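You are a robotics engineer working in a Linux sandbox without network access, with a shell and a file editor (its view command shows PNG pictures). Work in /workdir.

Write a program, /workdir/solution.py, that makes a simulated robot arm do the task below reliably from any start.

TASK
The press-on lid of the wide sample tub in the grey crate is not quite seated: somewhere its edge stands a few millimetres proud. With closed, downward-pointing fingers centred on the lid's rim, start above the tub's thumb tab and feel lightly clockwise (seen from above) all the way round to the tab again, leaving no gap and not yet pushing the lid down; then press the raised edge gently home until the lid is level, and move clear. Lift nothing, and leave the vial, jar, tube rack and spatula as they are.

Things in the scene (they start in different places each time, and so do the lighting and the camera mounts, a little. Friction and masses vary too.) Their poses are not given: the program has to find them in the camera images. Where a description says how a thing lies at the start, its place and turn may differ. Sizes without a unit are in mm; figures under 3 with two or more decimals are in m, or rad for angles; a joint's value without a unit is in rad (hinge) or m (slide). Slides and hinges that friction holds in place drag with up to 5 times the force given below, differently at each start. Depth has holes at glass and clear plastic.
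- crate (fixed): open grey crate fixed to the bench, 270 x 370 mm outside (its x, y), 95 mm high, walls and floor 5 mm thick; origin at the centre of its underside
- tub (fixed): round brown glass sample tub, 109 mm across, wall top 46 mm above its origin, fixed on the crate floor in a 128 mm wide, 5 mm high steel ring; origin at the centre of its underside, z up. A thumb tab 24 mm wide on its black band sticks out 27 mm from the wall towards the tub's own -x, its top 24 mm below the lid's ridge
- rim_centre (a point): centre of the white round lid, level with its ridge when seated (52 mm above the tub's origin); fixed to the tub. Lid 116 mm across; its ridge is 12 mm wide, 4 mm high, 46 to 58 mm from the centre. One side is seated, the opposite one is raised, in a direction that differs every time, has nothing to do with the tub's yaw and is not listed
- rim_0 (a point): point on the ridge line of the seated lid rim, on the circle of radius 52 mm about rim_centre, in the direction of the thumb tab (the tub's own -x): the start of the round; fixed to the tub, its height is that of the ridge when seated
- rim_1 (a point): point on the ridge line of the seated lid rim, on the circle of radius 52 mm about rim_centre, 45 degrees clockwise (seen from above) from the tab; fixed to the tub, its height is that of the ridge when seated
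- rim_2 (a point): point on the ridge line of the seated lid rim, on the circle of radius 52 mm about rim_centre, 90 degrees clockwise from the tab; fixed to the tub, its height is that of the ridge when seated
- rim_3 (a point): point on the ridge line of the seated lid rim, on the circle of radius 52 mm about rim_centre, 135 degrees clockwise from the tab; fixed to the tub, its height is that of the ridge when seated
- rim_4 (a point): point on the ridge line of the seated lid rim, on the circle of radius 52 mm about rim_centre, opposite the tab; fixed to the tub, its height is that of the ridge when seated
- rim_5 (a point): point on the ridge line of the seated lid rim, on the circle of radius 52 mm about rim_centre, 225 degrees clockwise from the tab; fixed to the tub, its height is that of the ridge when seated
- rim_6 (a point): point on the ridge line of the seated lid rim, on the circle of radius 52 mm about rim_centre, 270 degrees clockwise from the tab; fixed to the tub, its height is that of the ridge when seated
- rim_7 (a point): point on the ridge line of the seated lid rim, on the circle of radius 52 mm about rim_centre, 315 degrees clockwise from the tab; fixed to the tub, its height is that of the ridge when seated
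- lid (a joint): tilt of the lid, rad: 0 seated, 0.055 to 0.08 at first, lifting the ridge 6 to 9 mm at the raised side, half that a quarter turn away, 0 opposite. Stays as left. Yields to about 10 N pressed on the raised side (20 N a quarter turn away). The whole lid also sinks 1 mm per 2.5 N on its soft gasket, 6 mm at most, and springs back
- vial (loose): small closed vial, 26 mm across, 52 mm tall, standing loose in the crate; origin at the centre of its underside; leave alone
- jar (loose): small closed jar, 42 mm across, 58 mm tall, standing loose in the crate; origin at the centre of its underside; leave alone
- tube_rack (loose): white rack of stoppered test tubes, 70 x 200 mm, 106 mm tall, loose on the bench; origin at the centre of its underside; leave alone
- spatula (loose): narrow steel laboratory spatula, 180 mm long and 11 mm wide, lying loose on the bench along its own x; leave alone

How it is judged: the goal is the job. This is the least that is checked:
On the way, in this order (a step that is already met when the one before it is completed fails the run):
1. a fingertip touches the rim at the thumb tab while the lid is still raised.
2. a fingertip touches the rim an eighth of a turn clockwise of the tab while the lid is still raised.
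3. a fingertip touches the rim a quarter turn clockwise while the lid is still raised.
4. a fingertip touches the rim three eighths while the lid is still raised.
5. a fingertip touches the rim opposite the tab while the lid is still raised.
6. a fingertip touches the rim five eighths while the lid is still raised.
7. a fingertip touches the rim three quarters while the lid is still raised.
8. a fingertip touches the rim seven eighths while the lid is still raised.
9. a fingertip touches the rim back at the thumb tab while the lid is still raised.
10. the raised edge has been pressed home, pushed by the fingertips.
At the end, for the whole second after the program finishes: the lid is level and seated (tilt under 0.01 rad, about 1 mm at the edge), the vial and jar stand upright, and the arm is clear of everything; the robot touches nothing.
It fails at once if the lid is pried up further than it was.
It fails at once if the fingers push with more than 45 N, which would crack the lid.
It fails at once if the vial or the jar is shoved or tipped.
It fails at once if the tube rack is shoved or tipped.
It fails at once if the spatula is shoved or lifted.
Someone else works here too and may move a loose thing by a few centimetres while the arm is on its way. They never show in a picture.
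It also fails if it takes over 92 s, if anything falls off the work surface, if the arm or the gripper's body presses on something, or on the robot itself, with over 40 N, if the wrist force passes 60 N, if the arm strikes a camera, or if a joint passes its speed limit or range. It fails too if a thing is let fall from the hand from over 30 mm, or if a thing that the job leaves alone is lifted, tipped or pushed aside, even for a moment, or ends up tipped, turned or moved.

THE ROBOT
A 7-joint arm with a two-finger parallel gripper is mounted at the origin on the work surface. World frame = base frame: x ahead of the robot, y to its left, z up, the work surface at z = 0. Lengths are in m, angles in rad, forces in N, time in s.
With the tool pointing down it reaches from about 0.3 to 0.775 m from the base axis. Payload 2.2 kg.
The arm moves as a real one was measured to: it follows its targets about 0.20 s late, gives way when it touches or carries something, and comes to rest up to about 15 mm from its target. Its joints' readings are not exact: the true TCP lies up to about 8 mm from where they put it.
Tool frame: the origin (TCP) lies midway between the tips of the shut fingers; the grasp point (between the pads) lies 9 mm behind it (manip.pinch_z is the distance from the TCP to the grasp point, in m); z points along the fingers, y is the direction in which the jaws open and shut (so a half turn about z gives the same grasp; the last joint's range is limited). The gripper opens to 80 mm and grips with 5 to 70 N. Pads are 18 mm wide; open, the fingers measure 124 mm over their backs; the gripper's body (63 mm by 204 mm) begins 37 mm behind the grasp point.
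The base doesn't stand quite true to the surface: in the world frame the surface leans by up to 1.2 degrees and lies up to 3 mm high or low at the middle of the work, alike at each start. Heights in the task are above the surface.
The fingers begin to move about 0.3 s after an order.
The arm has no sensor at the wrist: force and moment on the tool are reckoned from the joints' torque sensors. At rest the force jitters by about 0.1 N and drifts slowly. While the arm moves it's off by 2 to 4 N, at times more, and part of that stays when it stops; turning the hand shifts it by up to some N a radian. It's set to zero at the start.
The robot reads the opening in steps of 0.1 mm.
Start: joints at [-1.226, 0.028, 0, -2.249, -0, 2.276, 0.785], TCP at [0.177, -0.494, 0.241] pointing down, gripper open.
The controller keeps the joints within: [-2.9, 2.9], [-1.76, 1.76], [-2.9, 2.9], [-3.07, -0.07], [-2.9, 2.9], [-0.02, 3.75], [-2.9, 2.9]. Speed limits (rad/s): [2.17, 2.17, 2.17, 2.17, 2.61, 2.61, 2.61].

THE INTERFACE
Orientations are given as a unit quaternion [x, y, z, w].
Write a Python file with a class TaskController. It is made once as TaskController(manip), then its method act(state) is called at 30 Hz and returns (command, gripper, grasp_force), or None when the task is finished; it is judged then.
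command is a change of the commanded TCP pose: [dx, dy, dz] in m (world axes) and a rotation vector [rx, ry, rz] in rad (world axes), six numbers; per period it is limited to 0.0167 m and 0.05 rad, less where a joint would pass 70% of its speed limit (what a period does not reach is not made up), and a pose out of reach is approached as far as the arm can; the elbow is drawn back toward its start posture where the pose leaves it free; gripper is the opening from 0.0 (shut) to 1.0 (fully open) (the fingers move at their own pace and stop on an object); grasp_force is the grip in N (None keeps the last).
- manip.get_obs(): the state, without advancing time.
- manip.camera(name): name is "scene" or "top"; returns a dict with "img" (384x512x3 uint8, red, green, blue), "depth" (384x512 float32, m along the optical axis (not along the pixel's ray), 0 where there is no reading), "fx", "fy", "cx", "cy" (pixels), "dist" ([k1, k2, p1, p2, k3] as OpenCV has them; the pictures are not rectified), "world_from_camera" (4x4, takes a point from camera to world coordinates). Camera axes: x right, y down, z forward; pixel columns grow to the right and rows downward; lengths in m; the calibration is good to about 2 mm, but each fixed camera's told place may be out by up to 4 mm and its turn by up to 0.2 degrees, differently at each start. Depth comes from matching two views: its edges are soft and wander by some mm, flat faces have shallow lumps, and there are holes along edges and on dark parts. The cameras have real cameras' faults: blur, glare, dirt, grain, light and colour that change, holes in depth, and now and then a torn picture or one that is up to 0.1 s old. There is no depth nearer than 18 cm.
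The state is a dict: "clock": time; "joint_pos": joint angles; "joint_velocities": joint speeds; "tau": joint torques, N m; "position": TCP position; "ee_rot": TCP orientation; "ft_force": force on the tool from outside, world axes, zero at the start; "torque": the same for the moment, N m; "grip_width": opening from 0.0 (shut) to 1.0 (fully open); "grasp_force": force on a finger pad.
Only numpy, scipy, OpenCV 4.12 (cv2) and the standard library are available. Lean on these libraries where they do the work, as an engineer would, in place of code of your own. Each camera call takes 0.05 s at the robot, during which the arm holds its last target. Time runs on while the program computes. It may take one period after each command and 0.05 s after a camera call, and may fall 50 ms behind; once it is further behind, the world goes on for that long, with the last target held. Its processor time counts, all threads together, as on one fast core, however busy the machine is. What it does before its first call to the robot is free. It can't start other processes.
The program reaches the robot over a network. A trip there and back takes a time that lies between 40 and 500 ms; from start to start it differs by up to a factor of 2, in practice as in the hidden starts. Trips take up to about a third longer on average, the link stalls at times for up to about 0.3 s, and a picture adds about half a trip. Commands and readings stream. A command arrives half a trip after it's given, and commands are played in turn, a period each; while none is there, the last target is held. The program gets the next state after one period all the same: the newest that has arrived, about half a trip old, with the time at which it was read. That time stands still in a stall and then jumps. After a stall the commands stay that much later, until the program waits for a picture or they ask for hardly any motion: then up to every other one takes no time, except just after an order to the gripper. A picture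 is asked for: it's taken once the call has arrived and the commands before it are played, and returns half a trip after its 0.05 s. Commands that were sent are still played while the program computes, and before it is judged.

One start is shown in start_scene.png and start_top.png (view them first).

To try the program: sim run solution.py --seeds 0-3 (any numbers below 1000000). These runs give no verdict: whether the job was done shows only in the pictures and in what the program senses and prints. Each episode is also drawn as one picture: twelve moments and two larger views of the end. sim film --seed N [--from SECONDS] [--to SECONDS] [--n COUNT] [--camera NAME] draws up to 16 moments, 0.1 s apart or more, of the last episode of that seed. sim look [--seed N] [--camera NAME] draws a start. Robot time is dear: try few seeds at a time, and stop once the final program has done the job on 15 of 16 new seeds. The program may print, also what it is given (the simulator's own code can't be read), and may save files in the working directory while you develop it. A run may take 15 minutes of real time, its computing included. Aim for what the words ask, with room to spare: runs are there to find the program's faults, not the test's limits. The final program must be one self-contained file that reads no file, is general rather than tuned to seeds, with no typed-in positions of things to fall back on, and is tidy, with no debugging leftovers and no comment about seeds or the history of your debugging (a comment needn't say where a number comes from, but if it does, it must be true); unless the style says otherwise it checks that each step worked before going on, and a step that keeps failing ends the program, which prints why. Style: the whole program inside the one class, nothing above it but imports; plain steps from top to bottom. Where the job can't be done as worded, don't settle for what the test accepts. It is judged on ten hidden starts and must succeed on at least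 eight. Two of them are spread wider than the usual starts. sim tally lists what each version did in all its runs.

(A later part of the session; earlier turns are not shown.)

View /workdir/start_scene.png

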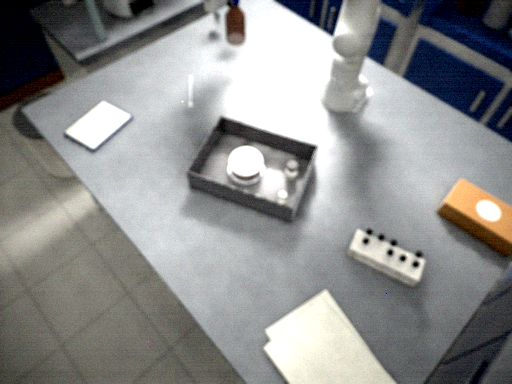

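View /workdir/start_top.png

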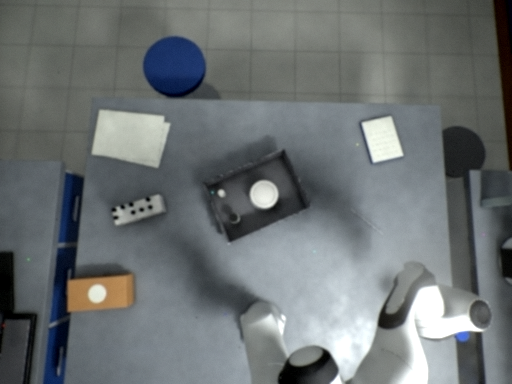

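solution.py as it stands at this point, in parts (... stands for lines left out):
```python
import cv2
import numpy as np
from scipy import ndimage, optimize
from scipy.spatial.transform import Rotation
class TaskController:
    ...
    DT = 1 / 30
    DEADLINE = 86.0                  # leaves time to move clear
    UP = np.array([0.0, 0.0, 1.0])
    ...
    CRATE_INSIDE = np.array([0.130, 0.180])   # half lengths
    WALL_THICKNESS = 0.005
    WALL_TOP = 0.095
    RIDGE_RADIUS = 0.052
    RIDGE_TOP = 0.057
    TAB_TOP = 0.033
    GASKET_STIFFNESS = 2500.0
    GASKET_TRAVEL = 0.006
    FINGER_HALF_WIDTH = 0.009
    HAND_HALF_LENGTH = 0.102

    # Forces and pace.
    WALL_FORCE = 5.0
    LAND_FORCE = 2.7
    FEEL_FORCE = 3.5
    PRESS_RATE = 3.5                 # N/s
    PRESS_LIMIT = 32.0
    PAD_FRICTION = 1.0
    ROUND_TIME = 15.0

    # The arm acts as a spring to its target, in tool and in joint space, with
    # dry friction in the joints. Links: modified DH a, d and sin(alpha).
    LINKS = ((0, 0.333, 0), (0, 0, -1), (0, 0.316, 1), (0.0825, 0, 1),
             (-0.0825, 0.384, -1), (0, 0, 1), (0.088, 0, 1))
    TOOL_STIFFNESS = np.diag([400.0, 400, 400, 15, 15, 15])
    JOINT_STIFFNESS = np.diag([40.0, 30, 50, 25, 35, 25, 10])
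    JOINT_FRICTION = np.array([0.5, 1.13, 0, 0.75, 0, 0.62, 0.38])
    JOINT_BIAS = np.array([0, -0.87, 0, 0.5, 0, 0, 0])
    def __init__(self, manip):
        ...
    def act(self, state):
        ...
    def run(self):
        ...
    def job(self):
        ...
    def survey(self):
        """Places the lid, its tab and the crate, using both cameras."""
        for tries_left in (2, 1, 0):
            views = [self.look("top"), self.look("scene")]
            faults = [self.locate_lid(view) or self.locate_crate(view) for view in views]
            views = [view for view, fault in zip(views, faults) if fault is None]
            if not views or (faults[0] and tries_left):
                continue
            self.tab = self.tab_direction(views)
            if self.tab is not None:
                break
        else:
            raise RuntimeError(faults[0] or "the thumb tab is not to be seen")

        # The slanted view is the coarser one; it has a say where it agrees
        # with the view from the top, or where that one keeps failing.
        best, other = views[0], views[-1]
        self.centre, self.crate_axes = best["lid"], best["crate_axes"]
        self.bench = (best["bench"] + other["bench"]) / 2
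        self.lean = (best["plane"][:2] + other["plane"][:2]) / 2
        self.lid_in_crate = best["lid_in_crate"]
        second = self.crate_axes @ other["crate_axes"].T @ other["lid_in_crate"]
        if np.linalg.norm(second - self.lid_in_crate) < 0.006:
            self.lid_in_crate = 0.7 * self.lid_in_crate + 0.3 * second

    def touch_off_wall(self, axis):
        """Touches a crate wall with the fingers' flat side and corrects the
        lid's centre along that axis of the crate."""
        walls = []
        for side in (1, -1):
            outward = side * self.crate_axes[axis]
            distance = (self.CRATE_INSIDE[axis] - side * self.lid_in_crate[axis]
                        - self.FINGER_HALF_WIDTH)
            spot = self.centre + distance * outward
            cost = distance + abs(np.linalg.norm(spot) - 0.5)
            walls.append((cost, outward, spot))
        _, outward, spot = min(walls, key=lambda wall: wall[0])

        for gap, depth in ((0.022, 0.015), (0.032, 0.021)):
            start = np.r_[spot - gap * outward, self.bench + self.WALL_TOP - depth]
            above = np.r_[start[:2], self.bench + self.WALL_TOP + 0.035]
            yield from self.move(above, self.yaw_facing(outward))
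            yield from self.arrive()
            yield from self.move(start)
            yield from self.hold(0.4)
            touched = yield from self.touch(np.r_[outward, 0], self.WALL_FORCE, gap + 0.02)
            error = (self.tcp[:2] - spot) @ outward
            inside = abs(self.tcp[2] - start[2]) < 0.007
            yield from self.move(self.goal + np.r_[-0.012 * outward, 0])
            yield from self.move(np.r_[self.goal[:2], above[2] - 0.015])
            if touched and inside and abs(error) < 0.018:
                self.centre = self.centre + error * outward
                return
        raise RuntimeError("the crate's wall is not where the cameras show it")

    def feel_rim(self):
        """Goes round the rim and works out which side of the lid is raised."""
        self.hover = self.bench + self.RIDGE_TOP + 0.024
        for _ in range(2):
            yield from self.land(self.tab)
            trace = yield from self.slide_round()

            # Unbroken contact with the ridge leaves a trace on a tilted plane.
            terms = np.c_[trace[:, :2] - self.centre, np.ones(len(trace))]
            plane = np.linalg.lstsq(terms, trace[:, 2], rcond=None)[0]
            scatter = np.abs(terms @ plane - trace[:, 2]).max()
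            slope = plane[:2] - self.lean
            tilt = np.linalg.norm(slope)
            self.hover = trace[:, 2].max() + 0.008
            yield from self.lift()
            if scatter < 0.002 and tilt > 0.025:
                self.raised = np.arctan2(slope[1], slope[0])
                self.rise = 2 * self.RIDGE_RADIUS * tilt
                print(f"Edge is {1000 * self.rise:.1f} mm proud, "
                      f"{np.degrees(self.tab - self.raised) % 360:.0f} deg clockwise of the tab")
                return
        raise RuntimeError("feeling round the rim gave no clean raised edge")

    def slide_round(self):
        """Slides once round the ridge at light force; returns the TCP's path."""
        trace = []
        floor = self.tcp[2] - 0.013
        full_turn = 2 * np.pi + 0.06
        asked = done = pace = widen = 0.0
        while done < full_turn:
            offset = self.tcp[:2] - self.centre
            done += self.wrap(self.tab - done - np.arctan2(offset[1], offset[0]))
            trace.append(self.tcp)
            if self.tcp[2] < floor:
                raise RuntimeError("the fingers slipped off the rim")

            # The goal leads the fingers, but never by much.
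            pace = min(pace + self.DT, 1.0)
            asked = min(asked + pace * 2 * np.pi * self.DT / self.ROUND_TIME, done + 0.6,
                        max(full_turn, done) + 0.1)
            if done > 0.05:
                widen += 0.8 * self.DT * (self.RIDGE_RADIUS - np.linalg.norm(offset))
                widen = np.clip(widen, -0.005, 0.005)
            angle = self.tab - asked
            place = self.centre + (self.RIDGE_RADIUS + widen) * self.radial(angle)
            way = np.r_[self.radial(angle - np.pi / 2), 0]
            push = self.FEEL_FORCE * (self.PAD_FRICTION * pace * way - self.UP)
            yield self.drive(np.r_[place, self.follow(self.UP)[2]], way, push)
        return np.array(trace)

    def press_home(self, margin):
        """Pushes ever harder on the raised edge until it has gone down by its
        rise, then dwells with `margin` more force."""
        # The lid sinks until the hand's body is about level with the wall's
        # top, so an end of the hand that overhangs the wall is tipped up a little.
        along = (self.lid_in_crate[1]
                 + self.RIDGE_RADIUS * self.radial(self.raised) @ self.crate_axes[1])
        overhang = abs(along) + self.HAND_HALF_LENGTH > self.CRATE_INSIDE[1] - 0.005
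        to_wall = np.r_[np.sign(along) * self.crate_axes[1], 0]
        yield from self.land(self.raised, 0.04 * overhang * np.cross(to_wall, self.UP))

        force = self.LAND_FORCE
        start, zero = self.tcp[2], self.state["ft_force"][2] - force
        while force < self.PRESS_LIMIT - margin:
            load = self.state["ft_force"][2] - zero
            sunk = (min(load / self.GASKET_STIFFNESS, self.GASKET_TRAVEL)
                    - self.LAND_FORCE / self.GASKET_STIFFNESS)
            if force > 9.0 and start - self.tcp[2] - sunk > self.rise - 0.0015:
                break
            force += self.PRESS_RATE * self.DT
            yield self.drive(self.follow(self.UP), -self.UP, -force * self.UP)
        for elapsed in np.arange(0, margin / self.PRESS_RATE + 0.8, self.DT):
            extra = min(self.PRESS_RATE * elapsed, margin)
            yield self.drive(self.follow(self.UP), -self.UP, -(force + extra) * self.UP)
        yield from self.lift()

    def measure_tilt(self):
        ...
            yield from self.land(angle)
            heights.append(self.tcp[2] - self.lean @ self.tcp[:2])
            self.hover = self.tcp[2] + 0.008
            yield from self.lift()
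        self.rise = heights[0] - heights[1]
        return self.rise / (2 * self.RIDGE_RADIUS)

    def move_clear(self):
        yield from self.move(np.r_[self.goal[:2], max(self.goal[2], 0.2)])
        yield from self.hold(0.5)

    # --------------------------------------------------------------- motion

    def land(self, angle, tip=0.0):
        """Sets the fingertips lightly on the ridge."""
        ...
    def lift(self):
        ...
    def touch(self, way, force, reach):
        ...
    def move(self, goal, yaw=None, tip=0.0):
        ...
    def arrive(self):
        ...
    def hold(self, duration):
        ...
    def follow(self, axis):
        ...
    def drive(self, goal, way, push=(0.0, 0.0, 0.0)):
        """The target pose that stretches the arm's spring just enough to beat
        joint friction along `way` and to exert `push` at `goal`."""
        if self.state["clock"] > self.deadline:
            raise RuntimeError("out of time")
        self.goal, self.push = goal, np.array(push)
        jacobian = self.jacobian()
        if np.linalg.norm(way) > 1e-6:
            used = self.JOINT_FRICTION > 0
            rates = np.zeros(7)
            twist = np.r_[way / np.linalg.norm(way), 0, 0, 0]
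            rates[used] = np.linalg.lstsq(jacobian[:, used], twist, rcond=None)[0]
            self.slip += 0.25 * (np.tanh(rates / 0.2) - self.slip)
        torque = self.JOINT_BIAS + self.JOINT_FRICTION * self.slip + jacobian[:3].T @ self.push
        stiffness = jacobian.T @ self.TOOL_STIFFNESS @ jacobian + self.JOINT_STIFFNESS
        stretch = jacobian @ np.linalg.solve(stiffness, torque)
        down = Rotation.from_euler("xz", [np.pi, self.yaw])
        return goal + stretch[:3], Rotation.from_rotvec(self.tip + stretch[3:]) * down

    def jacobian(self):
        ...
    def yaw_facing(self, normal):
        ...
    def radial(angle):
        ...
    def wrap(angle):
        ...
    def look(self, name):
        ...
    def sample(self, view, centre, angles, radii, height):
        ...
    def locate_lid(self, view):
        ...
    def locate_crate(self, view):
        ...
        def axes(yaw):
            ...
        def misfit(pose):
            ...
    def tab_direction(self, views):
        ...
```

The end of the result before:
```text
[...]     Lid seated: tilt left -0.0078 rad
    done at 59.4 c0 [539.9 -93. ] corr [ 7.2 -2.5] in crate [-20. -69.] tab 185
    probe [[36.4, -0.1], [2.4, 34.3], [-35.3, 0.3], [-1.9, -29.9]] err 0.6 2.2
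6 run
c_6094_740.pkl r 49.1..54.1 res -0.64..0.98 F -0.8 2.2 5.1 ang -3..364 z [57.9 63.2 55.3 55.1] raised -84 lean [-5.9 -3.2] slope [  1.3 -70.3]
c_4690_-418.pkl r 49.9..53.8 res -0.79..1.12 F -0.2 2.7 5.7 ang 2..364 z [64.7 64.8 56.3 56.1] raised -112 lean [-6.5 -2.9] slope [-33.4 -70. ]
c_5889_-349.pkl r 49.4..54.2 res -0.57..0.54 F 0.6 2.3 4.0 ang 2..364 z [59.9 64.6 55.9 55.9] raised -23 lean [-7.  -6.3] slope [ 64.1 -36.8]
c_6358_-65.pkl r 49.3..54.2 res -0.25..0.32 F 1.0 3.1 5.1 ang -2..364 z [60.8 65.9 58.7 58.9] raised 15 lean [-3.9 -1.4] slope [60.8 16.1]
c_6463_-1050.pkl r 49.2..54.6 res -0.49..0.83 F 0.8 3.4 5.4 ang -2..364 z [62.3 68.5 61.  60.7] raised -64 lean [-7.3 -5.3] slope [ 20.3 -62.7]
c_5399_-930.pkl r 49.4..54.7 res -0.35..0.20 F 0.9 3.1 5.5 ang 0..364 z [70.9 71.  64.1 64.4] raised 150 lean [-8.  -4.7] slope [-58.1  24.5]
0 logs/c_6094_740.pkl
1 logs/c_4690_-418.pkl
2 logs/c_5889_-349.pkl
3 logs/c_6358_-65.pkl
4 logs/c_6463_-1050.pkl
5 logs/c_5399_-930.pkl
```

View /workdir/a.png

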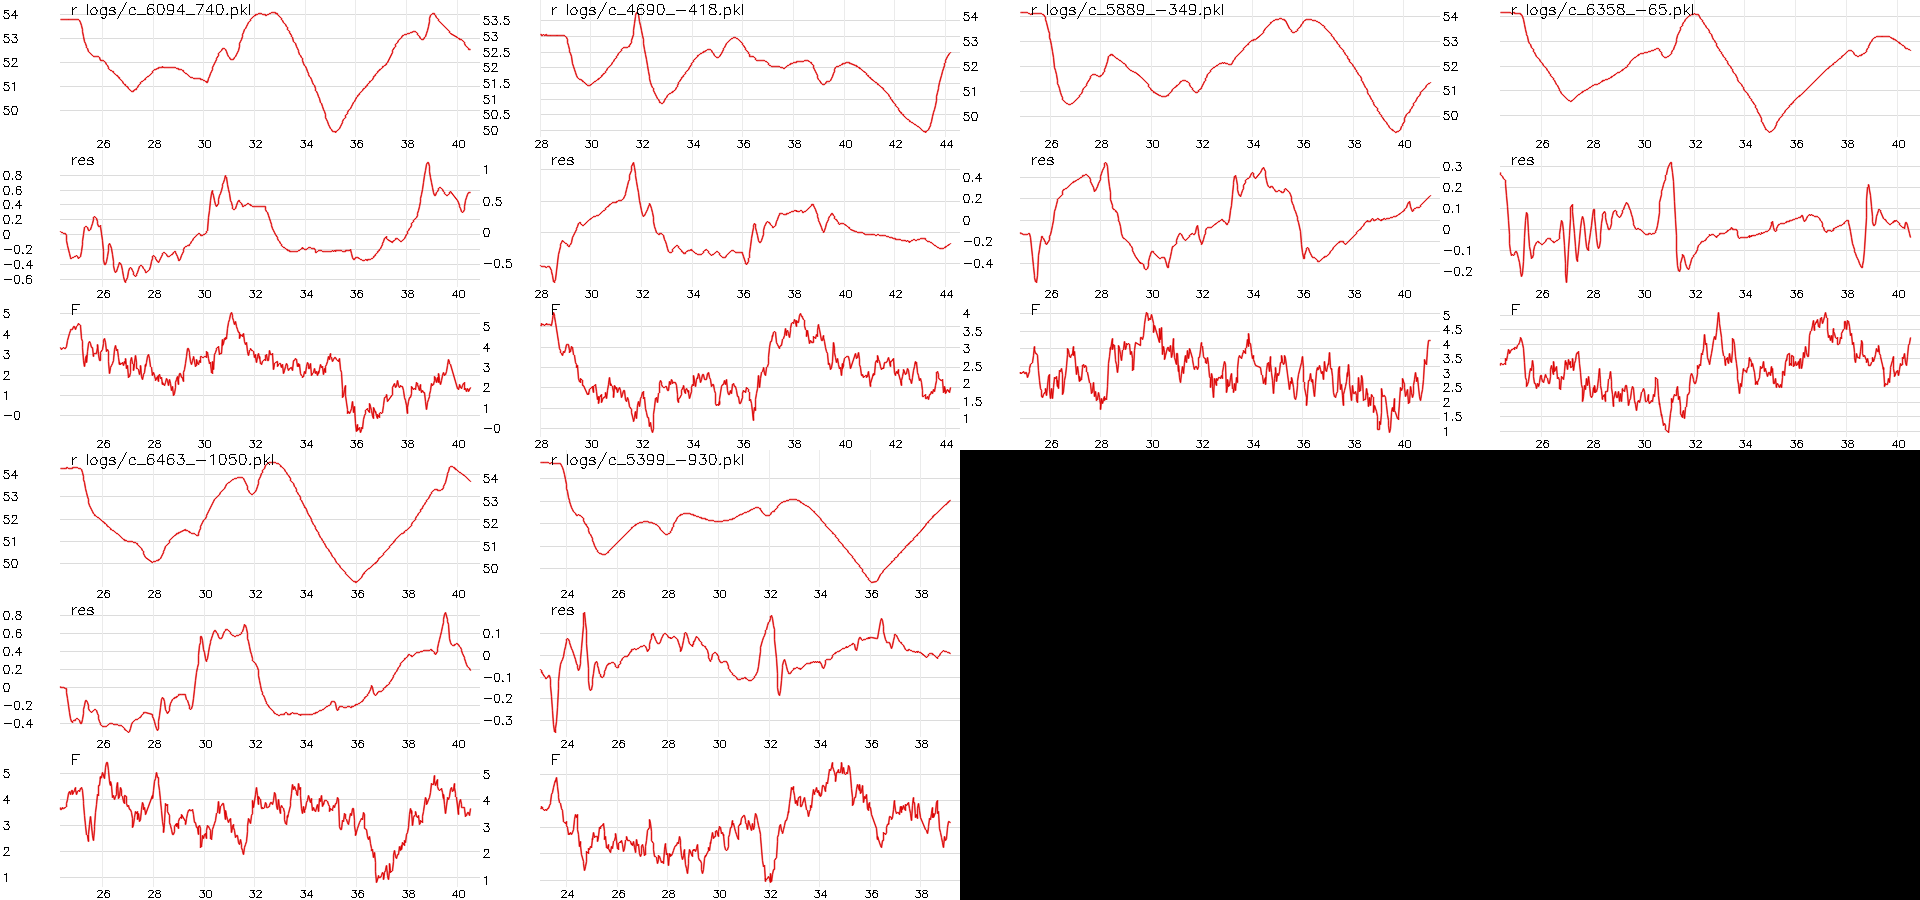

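```bash
cd /workdir; python3 - <<'E'
s=open('solution.py').read()
def rep(a,b,n=1):
    global s
    assert s.count(a)==n,(a,s.count(a)); s=s.replace(a,b)
a=s.index('        # The slanted view is'); b=s.index('    def touch_off_wall')
s=s[:a]+'''        # The slanted view is the coarser one: it places the lid and the crate
        # only if the view from the top keeps failing.
        self.centre = views[0]["lid"]
        self.crate_axes = views[0]["crate_axes"]
        self.lid_in_crate = views[0]["lid_in_crate"]
        self.bench = np.mean([view["bench"] for view in views])
        self.lean = np.mean([view["plane"][:2] for view in views], axis=0)

'''+s[b:]
rep("scatter < 0.002 and","scatter < 0.0025 and")
rep("    PRESS_LIMIT = 32.0\n","    YIELD_FORCE = 9.0                # the lid hardly moves under less\n    PRESS_LIMIT = 32.0\n")
rep("force > 9.0 and","force > self.YIELD_FORCE and")
rep("# The goal leads the fingers, but never by much.","# The goal leads the fingers, but never by much; its circle widens\n            # or narrows to keep them on the ridge line.")
rep('''        self.goal, self.push''','''        self.goal, self.push''')
rep('''    def move_clear(self):
''','''    def move_clear(self):
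        """Raises the hand straight up, well above the crate."""
''')
open('solution.py','w').write(s)
E
sed -n 1,300p solution.py; sim run solution.py --seeds 100-103
```

```text
import cv2
import numpy as np
from scipy import ndimage, optimize
from scipy.spatial.transform import Rotation


class TaskController:
    """Feels round the rim of the tub's lid and presses its raised edge home.

    job() lists the steps. Methods that move the arm are generators: they
    yield one target pose per control period. Units are m, rad, N and s.
    """

    DT = 1 / 30
    DEADLINE = 86.0                  # leaves time to move clear
    UP = np.array([0.0, 0.0, 1.0])

    # Sizes; heights are above the bench.
    CRATE_INSIDE = np.array([0.130, 0.180])   # half lengths
    WALL_THICKNESS = 0.005
    WALL_TOP = 0.095
    RIDGE_RADIUS = 0.052
    RIDGE_TOP = 0.057
    TAB_TOP = 0.033
    GASKET_STIFFNESS = 2500.0
    GASKET_TRAVEL = 0.006
    FINGER_HALF_WIDTH = 0.009
    HAND_HALF_LENGTH = 0.102

    # Forces and pace.
    WALL_FORCE = 5.0
    LAND_FORCE = 2.7
    FEEL_FORCE = 3.5
    PRESS_RATE = 3.5                 # N/s
    YIELD_FORCE = 9.0                # the lid hardly moves under less
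    PRESS_LIMIT = 32.0
    PAD_FRICTION = 1.0
    ROUND_TIME = 15.0

    # The arm acts as a spring to its target, in tool and in joint space, with
    # dry friction in the joints. Links: modified DH a, d and sin(alpha).
    LINKS = ((0, 0.333, 0), (0, 0, -1), (0, 0.316, 1), (0.0825, 0, 1),
             (-0.0825, 0.384, -1), (0, 0, 1), (0.088, 0, 1))
    TOOL_STIFFNESS = np.diag([400.0, 400, 400, 15, 15, 15])
    JOINT_STIFFNESS = np.diag([40.0, 30, 50, 25, 35, 25, 10])
    JOINT_FRICTION = np.array([0.5, 1.13, 0, 0.75, 0, 0.62, 0.38])
    JOINT_BIAS = np.array([0, -0.87, 0, 0.5, 0, 0, 0])

    def __init__(self, manip):
        self.manip = manip
        self.steps = self.run()
        self.sent = None                 # pose commanded so far
        self.slip = np.zeros(7)          # way each joint is sliding, -1 to 1
        self.push = np.zeros(3)          # force asked of the fingers
        self.tip = np.zeros(3)           # rotation vector off straight down
        self.deadline = self.DEADLINE

    def act(self, state):
        self.state = state
        self.tcp = np.array(state["position"])
        if self.sent is None:
            self.goal = self.tcp.copy()
            attitude = Rotation.from_quat(state["ee_rot"])
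            self.yaw = attitude.as_euler("xyz")[2]
            self.sent = (self.tcp, attitude)
        target = next(self.steps, None)
        if target is None:
            return None
        shift = target[0] - self.sent[0]
        turn = (target[1] * self.sent[1].inv()).as_rotvec()
        shift /= max(1.0, np.linalg.norm(shift) / 0.010)
        turn /= max(1.0, np.linalg.norm(turn) / 0.040)
        self.sent = (self.sent[0] + shift, Rotation.from_rotvec(turn) * self.sent[1])
        return np.r_[shift, turn], 0.0, 20.0

    # ------------------------------------------------------------ the steps

    def run(self):
        try:
            yield from self.job()
        except RuntimeError as why:
            print(f"Stopped: {why}")
        self.deadline = np.inf
        yield from self.move_clear()

    def job(self):
        # 1. Find the crate, the lid and the thumb tab.
        self.survey()

        # 2. Cameras and joint readings disagree by about the ridge's width:
        #    touch two walls of the fixed crate to tie the two together.
        for axis in (1, 0):
            yield from self.touch_off_wall(axis)
        if self.state["grip_width"] > 0.03:
            raise RuntimeError("the fingers did not close")

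        # 3. Feel clockwise round the rim, from the tab back to the tab.
        yield from self.feel_rim()

        # 4. Press the raised edge home, harder if the lid is not yet level.
        for margin in (2.0, 6.0, 10.0):
            yield from self.press_home(margin)
            tilt = yield from self.measure_tilt()
            if tilt < 0.01:
                print(f"Lid seated: tilt left {tilt:.4f} rad")
                return
        raise RuntimeError(f"the lid is still tilted by {tilt:.3f} rad")

    def survey(self):
        """Places the lid, its tab and the crate, using both cameras."""
        for tries_left in (2, 1, 0):
            views = [self.look("top"), self.look("scene")]
            faults = [self.locate_lid(view) or self.locate_crate(view) for view in views]
            views = [view for view, fault in zip(views, faults) if fault is None]
            if not views or (faults[0] and tries_left):
                continue
            self.tab = self.tab_direction(views)
            if self.tab is not None:
                break
        else:
            raise RuntimeError(faults[0] or "the thumb tab is not to be seen")

        # The slanted view is the coarser one: it places the lid and the crate
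        # only if the view from the top keeps failing.
        self.centre = views[0]["lid"]
        self.crate_axes = views[0]["crate_axes"]
        self.lid_in_crate = views[0]["lid_in_crate"]
        self.bench = np.mean([view["bench"] for view in views])
        self.lean = np.mean([view["plane"][:2] for view in views], axis=0)

    def touch_off_wall(self, axis):
        """Touches a crate wall with the fingers' flat side and corrects the
        lid's centre along that axis of the crate."""
        walls = []
        for side in (1, -1):
            outward = side * self.crate_axes[axis]
            distance = (self.CRATE_INSIDE[axis] - side * self.lid_in_crate[axis]
                        - self.FINGER_HALF_WIDTH)
            spot = self.centre + distance * outward
            cost = distance + abs(np.linalg.norm(spot) - 0.5)
            walls.append((cost, outward, spot))
        _, outward, spot = min(walls, key=lambda wall: wall[0])

        for gap, depth in ((0.022, 0.015), (0.032, 0.021)):
            start = np.r_[spot - gap * outward, self.bench + self.WALL_TOP - depth]
            above = np.r_[start[:2], self.bench + self.WALL_TOP + 0.035]
            yield from self.move(above, self.yaw_facing(outward))
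            yield from self.arrive()
            yield from self.move(start)
            yield from self.hold(0.4)
            touched = yield from self.touch(np.r_[outward, 0], self.WALL_FORCE, gap + 0.02)
            error = (self.tcp[:2] - spot) @ outward
            inside = abs(self.tcp[2] - start[2]) < 0.007
            yield from self.move(self.goal + np.r_[-0.012 * outward, 0])
            yield from self.move(np.r_[self.goal[:2], above[2] - 0.015])
            if touched and inside and abs(error) < 0.018:
                self.centre = self.centre + error * outward
                return
        raise RuntimeError("the crate's wall is not where the cameras show it")

    def feel_rim(self):
        """Goes round the rim and works out which side of the lid is raised."""
        self.hover = self.bench + self.RIDGE_TOP + 0.024
        for _ in range(2):
            yield from self.land(self.tab)
            trace = yield from self.slide_round()

            # Unbroken contact with the ridge leaves a trace on a tilted plane.
            terms = np.c_[trace[:, :2] - self.centre, np.ones(len(trace))]
            plane = np.linalg.lstsq(terms, trace[:, 2], rcond=None)[0]
            scatter = np.abs(terms @ plane - trace[:, 2]).max()
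            slope = plane[:2] - self.lean
            tilt = np.linalg.norm(slope)
            self.hover = trace[:, 2].max() + 0.008
            yield from self.lift()
            if scatter < 0.0025 and tilt > 0.025:
                self.raised = np.arctan2(slope[1], slope[0])
                self.rise = 2 * self.RIDGE_RADIUS * tilt
                print(f"Edge is {1000 * self.rise:.1f} mm proud, "
                      f"{np.degrees(self.tab - self.raised) % 360:.0f} deg clockwise of the tab")
                return
        raise RuntimeError("feeling round the rim gave no clean raised edge")

    def slide_round(self):
        """Slides once round the ridge at light force; returns the TCP's path."""
        trace = []
        floor = self.tcp[2] - 0.013
        full_turn = 2 * np.pi + 0.06
        asked = done = pace = widen = 0.0
        while done < full_turn:
            offset = self.tcp[:2] - self.centre
            done += self.wrap(self.tab - done - np.arctan2(offset[1], offset[0]))
            trace.append(self.tcp)
            if self.tcp[2] < floor:
                raise RuntimeError("the fingers slipped off the rim")

            # The goal leads the fingers, but never by much; its circle widens
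            # or narrows to keep them on the ridge line.
            pace = min(pace + self.DT, 1.0)
            asked = min(asked + pace * 2 * np.pi * self.DT / self.ROUND_TIME, done + 0.6,
                        max(full_turn, done) + 0.1)
            if done > 0.05:
                widen += 0.8 * self.DT * (self.RIDGE_RADIUS - np.linalg.norm(offset))
                widen = np.clip(widen, -0.005, 0.005)
            angle = self.tab - asked
            place = self.centre + (self.RIDGE_RADIUS + widen) * self.radial(angle)
            way = np.r_[self.radial(angle - np.pi / 2), 0]
            push = self.FEEL_FORCE * (self.PAD_FRICTION * pace * way - self.UP)
            yield self.drive(np.r_[place, self.follow(self.UP)[2]], way, push)
        return np.array(trace)

    def press_home(self, margin):
        """Pushes ever harder on the raised edge until it has gone down by its
        rise, then dwells with `margin` more force."""
        # The lid sinks until the hand's body is about level with the wall's
        # top, so an end of the hand that overhangs the wall is tipped up a little.
        along = (self.lid_in_crate[1]
                 + self.RIDGE_RADIUS * self.radial(self.raised) @ self.crate_axes[1])
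        overhang = abs(along) + self.HAND_HALF_LENGTH > self.CRATE_INSIDE[1] - 0.005
        to_wall = np.r_[np.sign(along) * self.crate_axes[1], 0]
        yield from self.land(self.raised, 0.04 * overhang * np.cross(to_wall, self.UP))

        force = self.LAND_FORCE
        start, zero = self.tcp[2], self.state["ft_force"][2] - force
        while force < self.PRESS_LIMIT - margin:
            load = self.state["ft_force"][2] - zero
            sunk = (min(load / self.GASKET_STIFFNESS, self.GASKET_TRAVEL)
                    - self.LAND_FORCE / self.GASKET_STIFFNESS)
            if force > self.YIELD_FORCE and start - self.tcp[2] - sunk > self.rise - 0.0015:
                break
            force += self.PRESS_RATE * self.DT
            yield self.drive(self.follow(self.UP), -self.UP, -force * self.UP)
        for elapsed in np.arange(0, margin / self.PRESS_RATE + 0.8, self.DT):
            extra = min(self.PRESS_RATE * elapsed, margin)
            yield self.drive(self.follow(self.UP), -self.UP, -(force + extra) * self.UP)
        yield from self.lift()

    def measure_tilt(self):
        """Compares the rim's height on the pressed side and opposite it."""
        heights = []
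        for angle in (self.raised, self.raised + np.pi):
            yield from self.land(angle)
            heights.append(self.tcp[2] - self.lean @ self.tcp[:2])
            self.hover = self.tcp[2] + 0.008
            yield from self.lift()
        self.rise = heights[0] - heights[1]
        return self.rise / (2 * self.RIDGE_RADIUS)

    def move_clear(self):
        """Raises the hand straight up, well above the crate."""
        yield from self.move(np.r_[self.goal[:2], max(self.goal[2], 0.2)])
        yield from self.hold(0.5)

    # --------------------------------------------------------------- motion

    def land(self, angle, tip=0.0):
        """Sets the fingertips lightly on the ridge."""
        above = np.r_[self.centre + self.RIDGE_RADIUS * self.radial(angle), self.hover]
        for _ in range(2):
            yield from self.move(np.r_[above[:2], max(self.hover, self.goal[2])], tip=tip)
            yield from self.arrive()
            yield from self.move(above, tip=tip)
            yield from self.hold(0.4)
            reach = self.hover - (self.bench + self.RIDGE_TOP - 0.015)
            touched = yield from self.touch(-self.UP, self.LAND_FORCE, reach)
            if touched and np.linalg.norm(self.tcp[:2] - above[:2]) < 0.005:
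                return
            yield from self.lift()
        raise RuntimeError("the fingers could not be set on the rim")

    def lift(self):
        """Takes the load off and raises the fingers to the hovering height."""
        yield from self.move(np.r_[self.goal[:2], self.hover], tip=self.tip)
        while self.tcp[2] < self.hover - 0.004:
            yield self.drive(self.goal + 0.004 * self.DT * self.UP, self.UP)

    def touch(self, way, force, reach):
        """Lets a light force carry the fingers along `way` until they stand
        still. Returns False if they go further than `reach`."""
        start = self.goal @ way
        times, travel = [], []
        while True:
            times.append(self.state["clock"])
            travel.append(self.tcp @ way - start)
            if travel[-1] > reach:
                return False
            recent = travel[np.searchsorted(times, times[-1] - 0.6) - 1:]
            if times[-1] - times[0] > 1.6 and np.ptp(recent) < 0.0003:
                return True
            yield self.drive(self.follow(way), way, force * way)

    def move(self, goal, yaw=None, tip=0.0):
        """Moves smoothly in a straight line, letting go of any push."""
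        start, start_yaw, start_tip, push = self.goal, self.yaw, self.tip, self.push
        turn = 0.0 if yaw is None else yaw - start_yaw
        duration = max(0.25 + 3.8 * np.sqrt(np.linalg.norm(goal - start)), 1.5 * abs(turn))
        for share in np.linspace(0, 1, int(duration / self.DT) + 1)[1:]:
            share = share * share * (3 - 2 * share)
            self.yaw = start_yaw + share * turn
            self.tip = start_tip + share * (tip - start_tip)
seed 100: ran (64.87 s, 0.17 s of it while the program computed)
  peaks (forces smoothed over 0.04 s; joint_speed as a share of its limit): {'wrist_N': 16.34, 'joint_speed': 0.4}
  printed:
    Edge is 6.7 mm proud, 255 deg clockwise of the tab
    Lid seated: tilt left 0.0018 rad
seed 101: ran (63.19 s, 0.17 s of it while the program computed)
  peaks (forces smoothed over 0.04 s; joint_speed as a share of its limit): {'wrist_N': 16.88, 'joint_speed': 0.49}
  printed:
    Edge is 8.6 mm proud, 119 deg clockwise of the tab
    Lid seated: tilt left 0.0011 rad
seed 102: ran (63.18 s, 0.16 s of it while the program computed)
  peaks (forces smoothed over 0.04 s; joint_speed as a share of its limit): {'wrist_N': 15.92, 'joint_speed': 0.43}
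  printed:
    Edge is 7.1 mm proud, 234 deg clockwise of the tab
    Lid seated: tilt left 0.0035 rad
seed 103: ran (63.34 s, 0.17 s of it while the program computed)
  peaks (forces smoothed over 0.04 s; joint_speed as a share of its limit): {'wrist_N': 17.01, 'joint_speed': 0.38}
  printed:
    Edge is 5.5 mm proud, 99 deg clockwise of the tab
    Lid seated: tilt left -0.0055 rad
seed 100 drawn, picture: /workdir/pics/film_52_100.png
seed 101 drawn, picture: /workdir/pics/film_52_101.png
seed 102 drawn, picture: /workdir/pics/film_52_102.png
seed 103 drawn, picture: /workdir/pics/film_52_103.png
4 run
```

View /workdir/pics/film_52_100.png

```bash
cd /workdir; sim run solution.py --seeds 104-115
```

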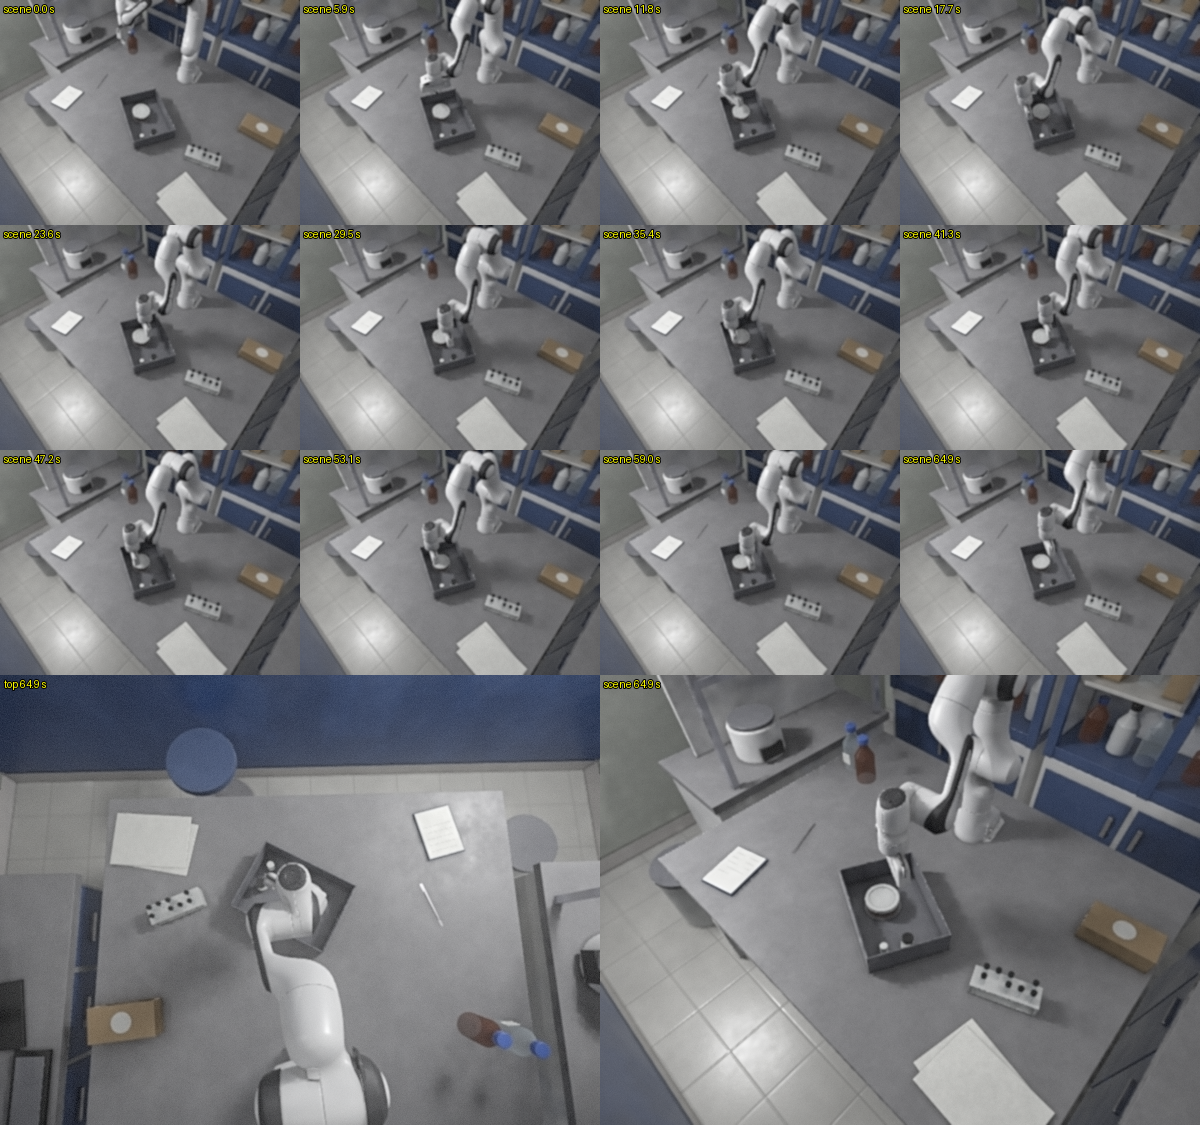

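```text
seed 104: ran (63.92 s, 0.16 s of it while the program computed)
  peaks (forces smoothed over 0.04 s; joint_speed as a share of its limit): {'wrist_N': 16.46, 'joint_speed': 0.34}
  printed:
    Edge is 7.9 mm proud, 170 deg clockwise of the tab
    Lid seated: tilt left 0.0051 rad
seed 105: ran (62.27 s, 0.17 s of it while the program computed)
  peaks (forces smoothed over 0.04 s; joint_speed as a share of its limit): {'wrist_N': 15.9, 'joint_speed': 0.34}
  printed:
    Edge is 6.8 mm proud, 93 deg clockwise of the tab
    Lid seated: tilt left -0.0030 rad
seed 106: ran (62.66 s, 0.17 s of it while the program computed)
  peaks (forces smoothed over 0.04 s; joint_speed as a share of its limit): {'wrist_N': 16.57, 'joint_speed': 0.52}
  printed:
    Edge is 7.5 mm proud, 345 deg clockwise of the tab
    Lid seated: tilt left -0.0068 rad
seed 107: ran (64.92 s, 0.17 s of it while the program computed)
  peaks (forces smoothed over 0.04 s; joint_speed as a share of its limit): {'wrist_N': 16.05, 'joint_speed': 0.31}
  printed:
    Edge is 6.1 mm proud, 289 deg clockwise of the tab
    Lid seated: tilt left 0.0007 rad
seed 108: ran (61.24 s, 0.17 s of it while the program computed)
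  peaks (forces smoothed over 0.04 s; joint_speed as a share of its limit): {'wrist_N': 16.08, 'joint_speed': 0.43}
  printed:
    Edge is 7.5 mm proud, 163 deg clockwise of the tab
    Lid seated: tilt left 0.0059 rad
seed 109: ran (64.25 s, 0.14 s of it while the program computed)
  peaks (forces smoothed over 0.04 s; joint_speed as a share of its limit): {'wrist_N': 16.37, 'joint_speed': 0.44}
  printed:
    Edge is 7.8 mm proud, 174 deg clockwise of the tab
    Lid seated: tilt left 0.0053 rad
seed 110: ran (62.15 s, 0.07 s of it while the program computed)
  peaks (forces smoothed over 0.04 s; joint_speed as a share of its limit): {'wrist_N': 16.24, 'joint_speed': 0.42}
  printed:
    Edge is 7.2 mm proud, 265 deg clockwise of the tab
    Lid seated: tilt left -0.0000 rad
seed 111: ran (63.56 s, 0.16 s of it while the program computed)
  peaks (forces smoothed over 0.04 s; joint_speed as a share of its limit): {'wrist_N': 16.93, 'joint_speed': 0.41}
  printed:
    Edge is 6.3 mm proud, 110 deg clockwise of the tab
    Lid seated: tilt left -0.0019 rad
seed 112: ran (61.34 s, 0.15 s of it while the program computed)
  peaks (forces smoothed over 0.04 s; joint_speed as a share of its limit): {'wrist_N': 16.38, 'joint_speed': 0.33}
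  printed:
    Edge is 7.2 mm proud, 68 deg clockwise of the tab
    Lid seated: tilt left -0.0021 rad
seed 113: ran (62.98 s, 0.15 s of it while the program computed)
  peaks (forces smoothed over 0.04 s; joint_speed as a share of its limit): {'wrist_N': 17.04, 'joint_speed': 0.49}
  printed:
    Edge is 7.4 mm proud, 140 deg clockwise of the tab
    Lid seated: tilt left 0.0025 rad
seed 114: ran (60.37 s, 0.15 s of it while the program computed)
  peaks (forces smoothed over 0.04 s; joint_speed as a share of its limit): {'wrist_N': 15.59, 'joint_speed': 0.42}
  printed:
    Edge is 5.3 mm proud, 357 deg clockwise of the tab
    Lid seated: tilt left -0.0081 rad
seed 115: ran (63.42 s, 0.17 s of it while the program computed)
  peaks (forces smoothed over 0.04 s; joint_speed as a share of its limit): {'wrist_N': 16.33, 'joint_speed': 0.35}
  printed:
    Edge is 5.5 mm proud, 301 deg clockwise of the tab
    Lid seated: tilt left -0.0049 rad
seed 104 drawn, picture: /workdir/pics/film_64_104.png
seed 105 drawn, picture: /workdir/pics/film_64_105.png
seed 106 drawn, picture: /workdir/pics/film_64_106.png
seed 107 drawn, picture: /workdir/pics/film_64_107.png
seed 108 drawn, picture: /workdir/pics/film_64_108.png
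seed 109 drawn, picture: /workdir/pics/film_64_109.png
seed 110 drawn, picture: /workdir/pics/film_64_110.png
seed 111 drawn, picture: /workdir/pics/film_64_111.png
seed 112 drawn, picture: /workdir/pics/film_64_112.png
seed 113 drawn, picture: /workdir/pics/film_64_113.png
seed 114 drawn, picture: /workdir/pics/film_64_114.png
seed 115 drawn, picture: /workdir/pics/film_64_115.png
12 run
```

```bash
cd /workdir; python3 - <<'E'
import cv2,glob,numpy as np
T=[]
for s in range(100,116):
    im=cv2.imread(glob.glob('pics/film_*_%d.png'%s)[0])
    a=cv2.resize(im[:225,:300],(600,450),interpolation=cv2.INTER_CUBIC)[110:380,160:490]; b=im[675:1125,600:][110:380,160:490]
    t=np.hstack([a,b]); cv2.putText(t,str(s),(4,16),0,.6,(0,255,255),2); T.append(t)
T+=[T[0]*0]*2
cv2.imwrite('a.png',np.vstack([np.hstack(T[i:i+3]) for i in range(0,18,3)]))
E
sim tally
```

View /workdir/a.png

```text
version 1, cap.py: 8 runs, on seeds 0-7; peak wrist force 0 N, highest fall 0 mm, largest shift of a thing to be left alone 0 mm
version 2, ex1.py: 2 runs, on seeds 0-1; peak wrist force 8 N, highest fall 0 mm, largest shift of a thing to be left alone 0 mm
version 3, ex2.py: 2 runs, on seeds 0-1; peak wrist force 24 N, highest fall 0 mm, largest shift of a thing to be left alone 0 mm
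version 4, dev.py: 2 runs, on seeds 1-2; peak wrist force 16 N, highest fall 0 mm, largest shift of a thing to be left alone 0 mm
version 5, dev.py: 4 runs, on seeds 1,3-4,6; peak wrist force 16 N, highest fall 0 mm, largest shift of a thing to be left alone 0 mm
version 6, cap.py: 24 runs, on seeds 20-43; peak wrist force 0 N, highest fall 0 mm, largest shift of a thing to be left alone 0 mm
version 7, dev.py: 6 runs, on seeds 20-25; peak wrist force 18 N, highest fall 0 mm, largest shift of a thing to be left alone 0 mm
version 8, solution.py as it stands: 16 runs, on seeds 100-115; peak wrist force 17 N, highest fall 0 mm, largest shift of a thing to be left alone 0 mm
```

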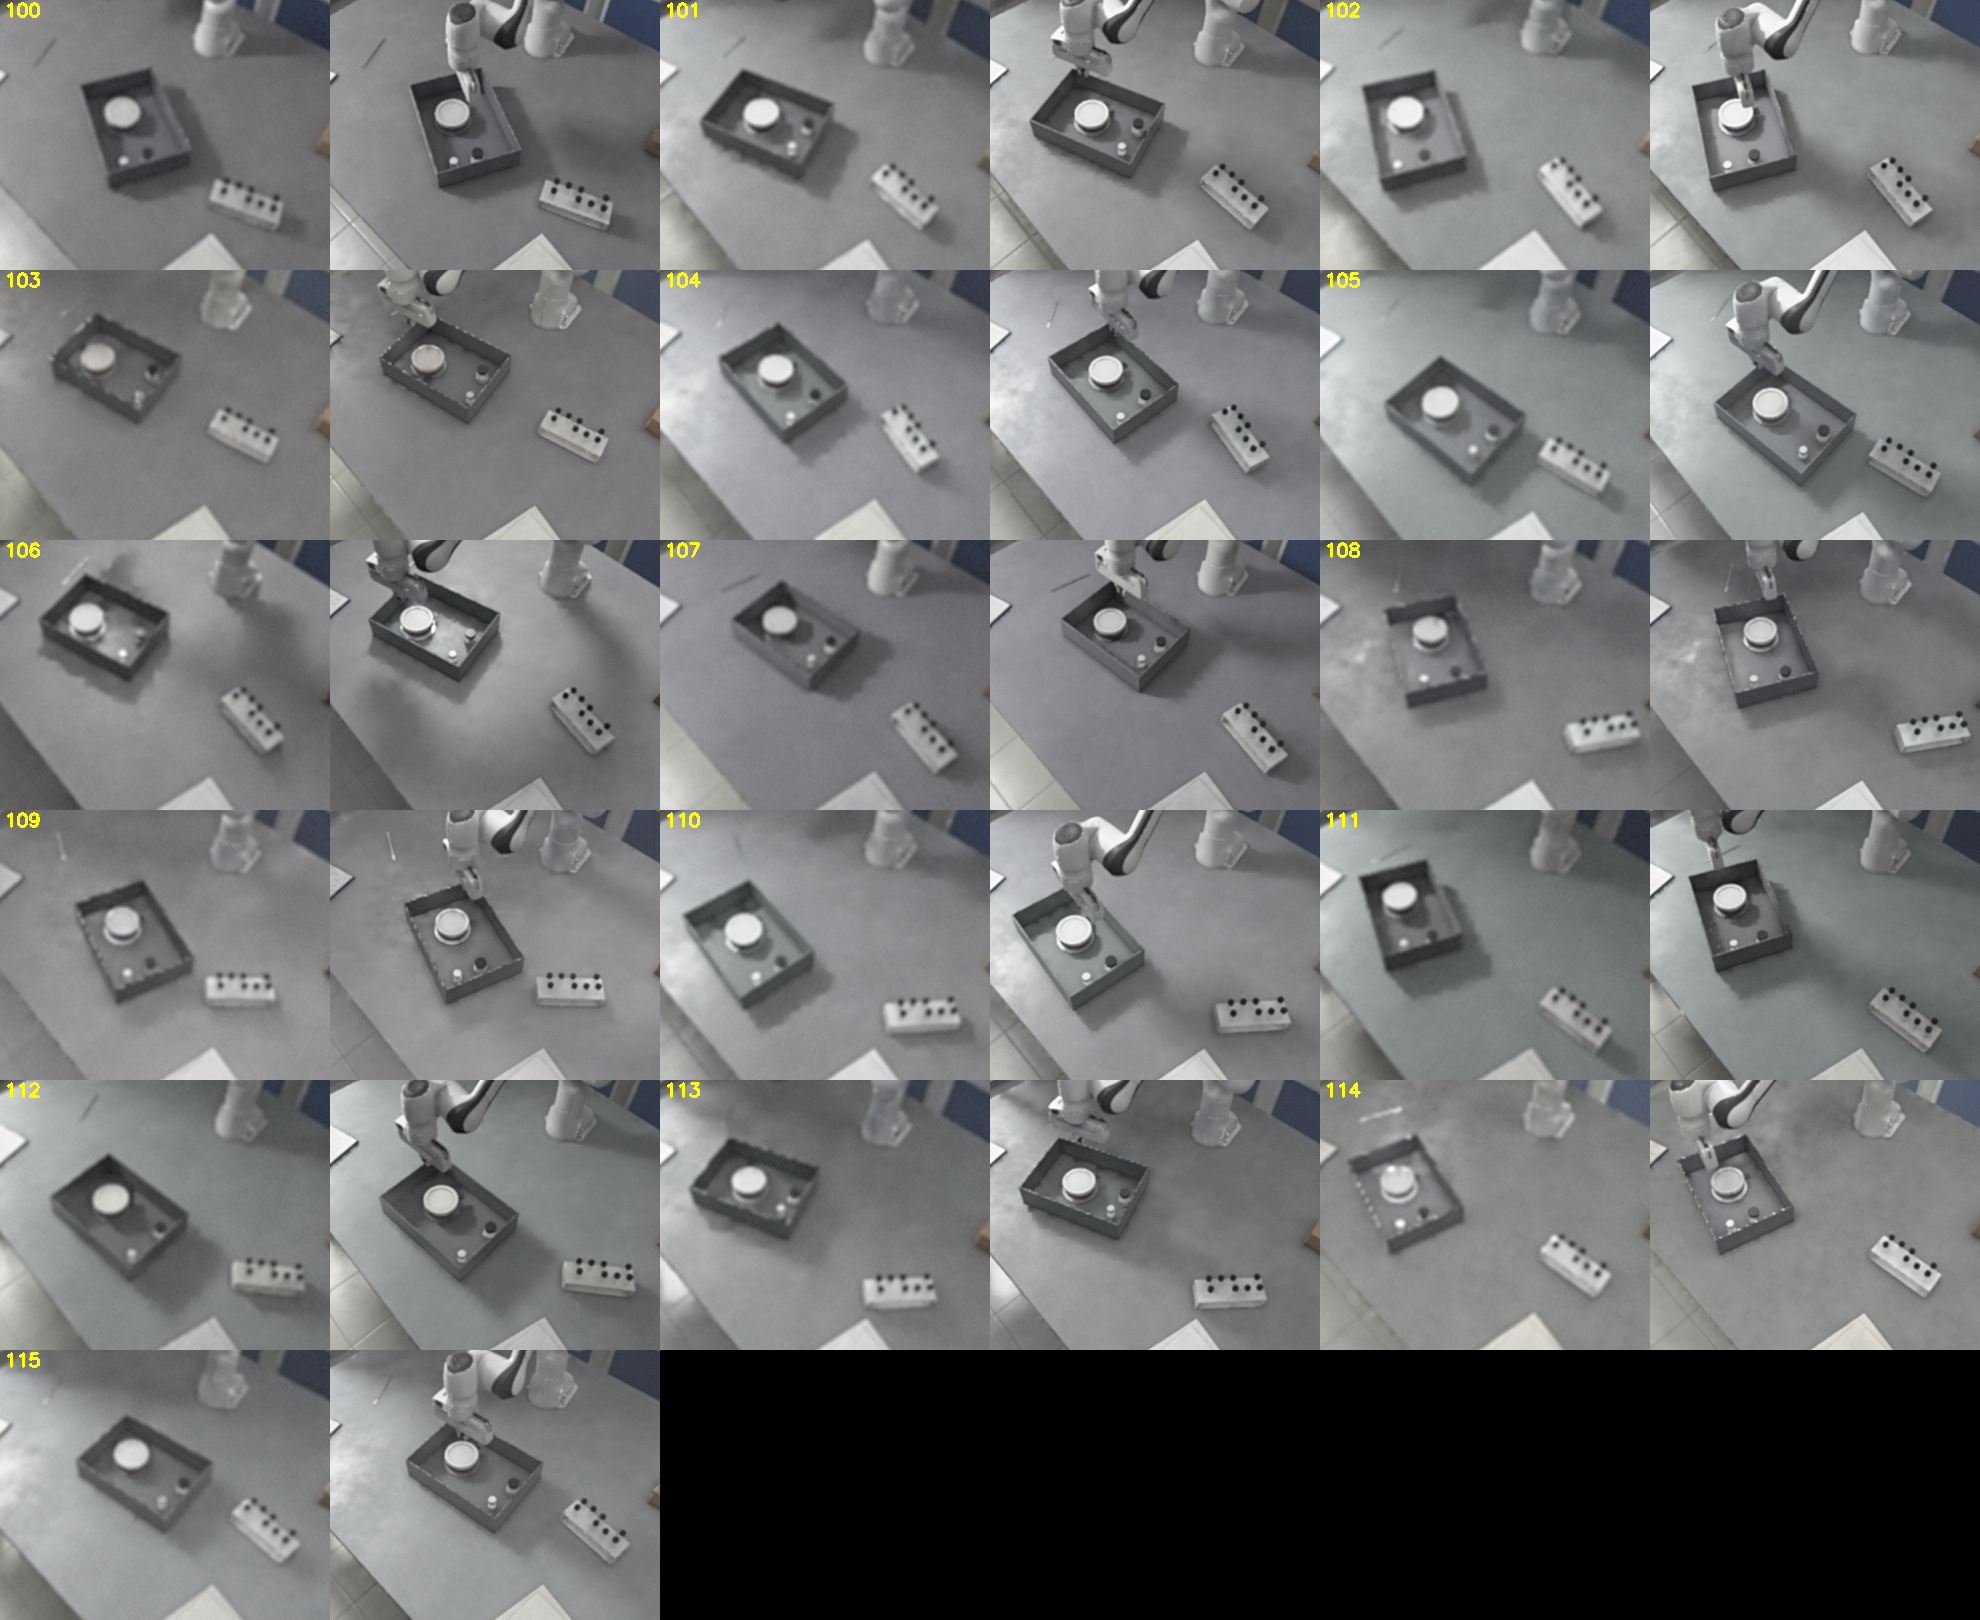

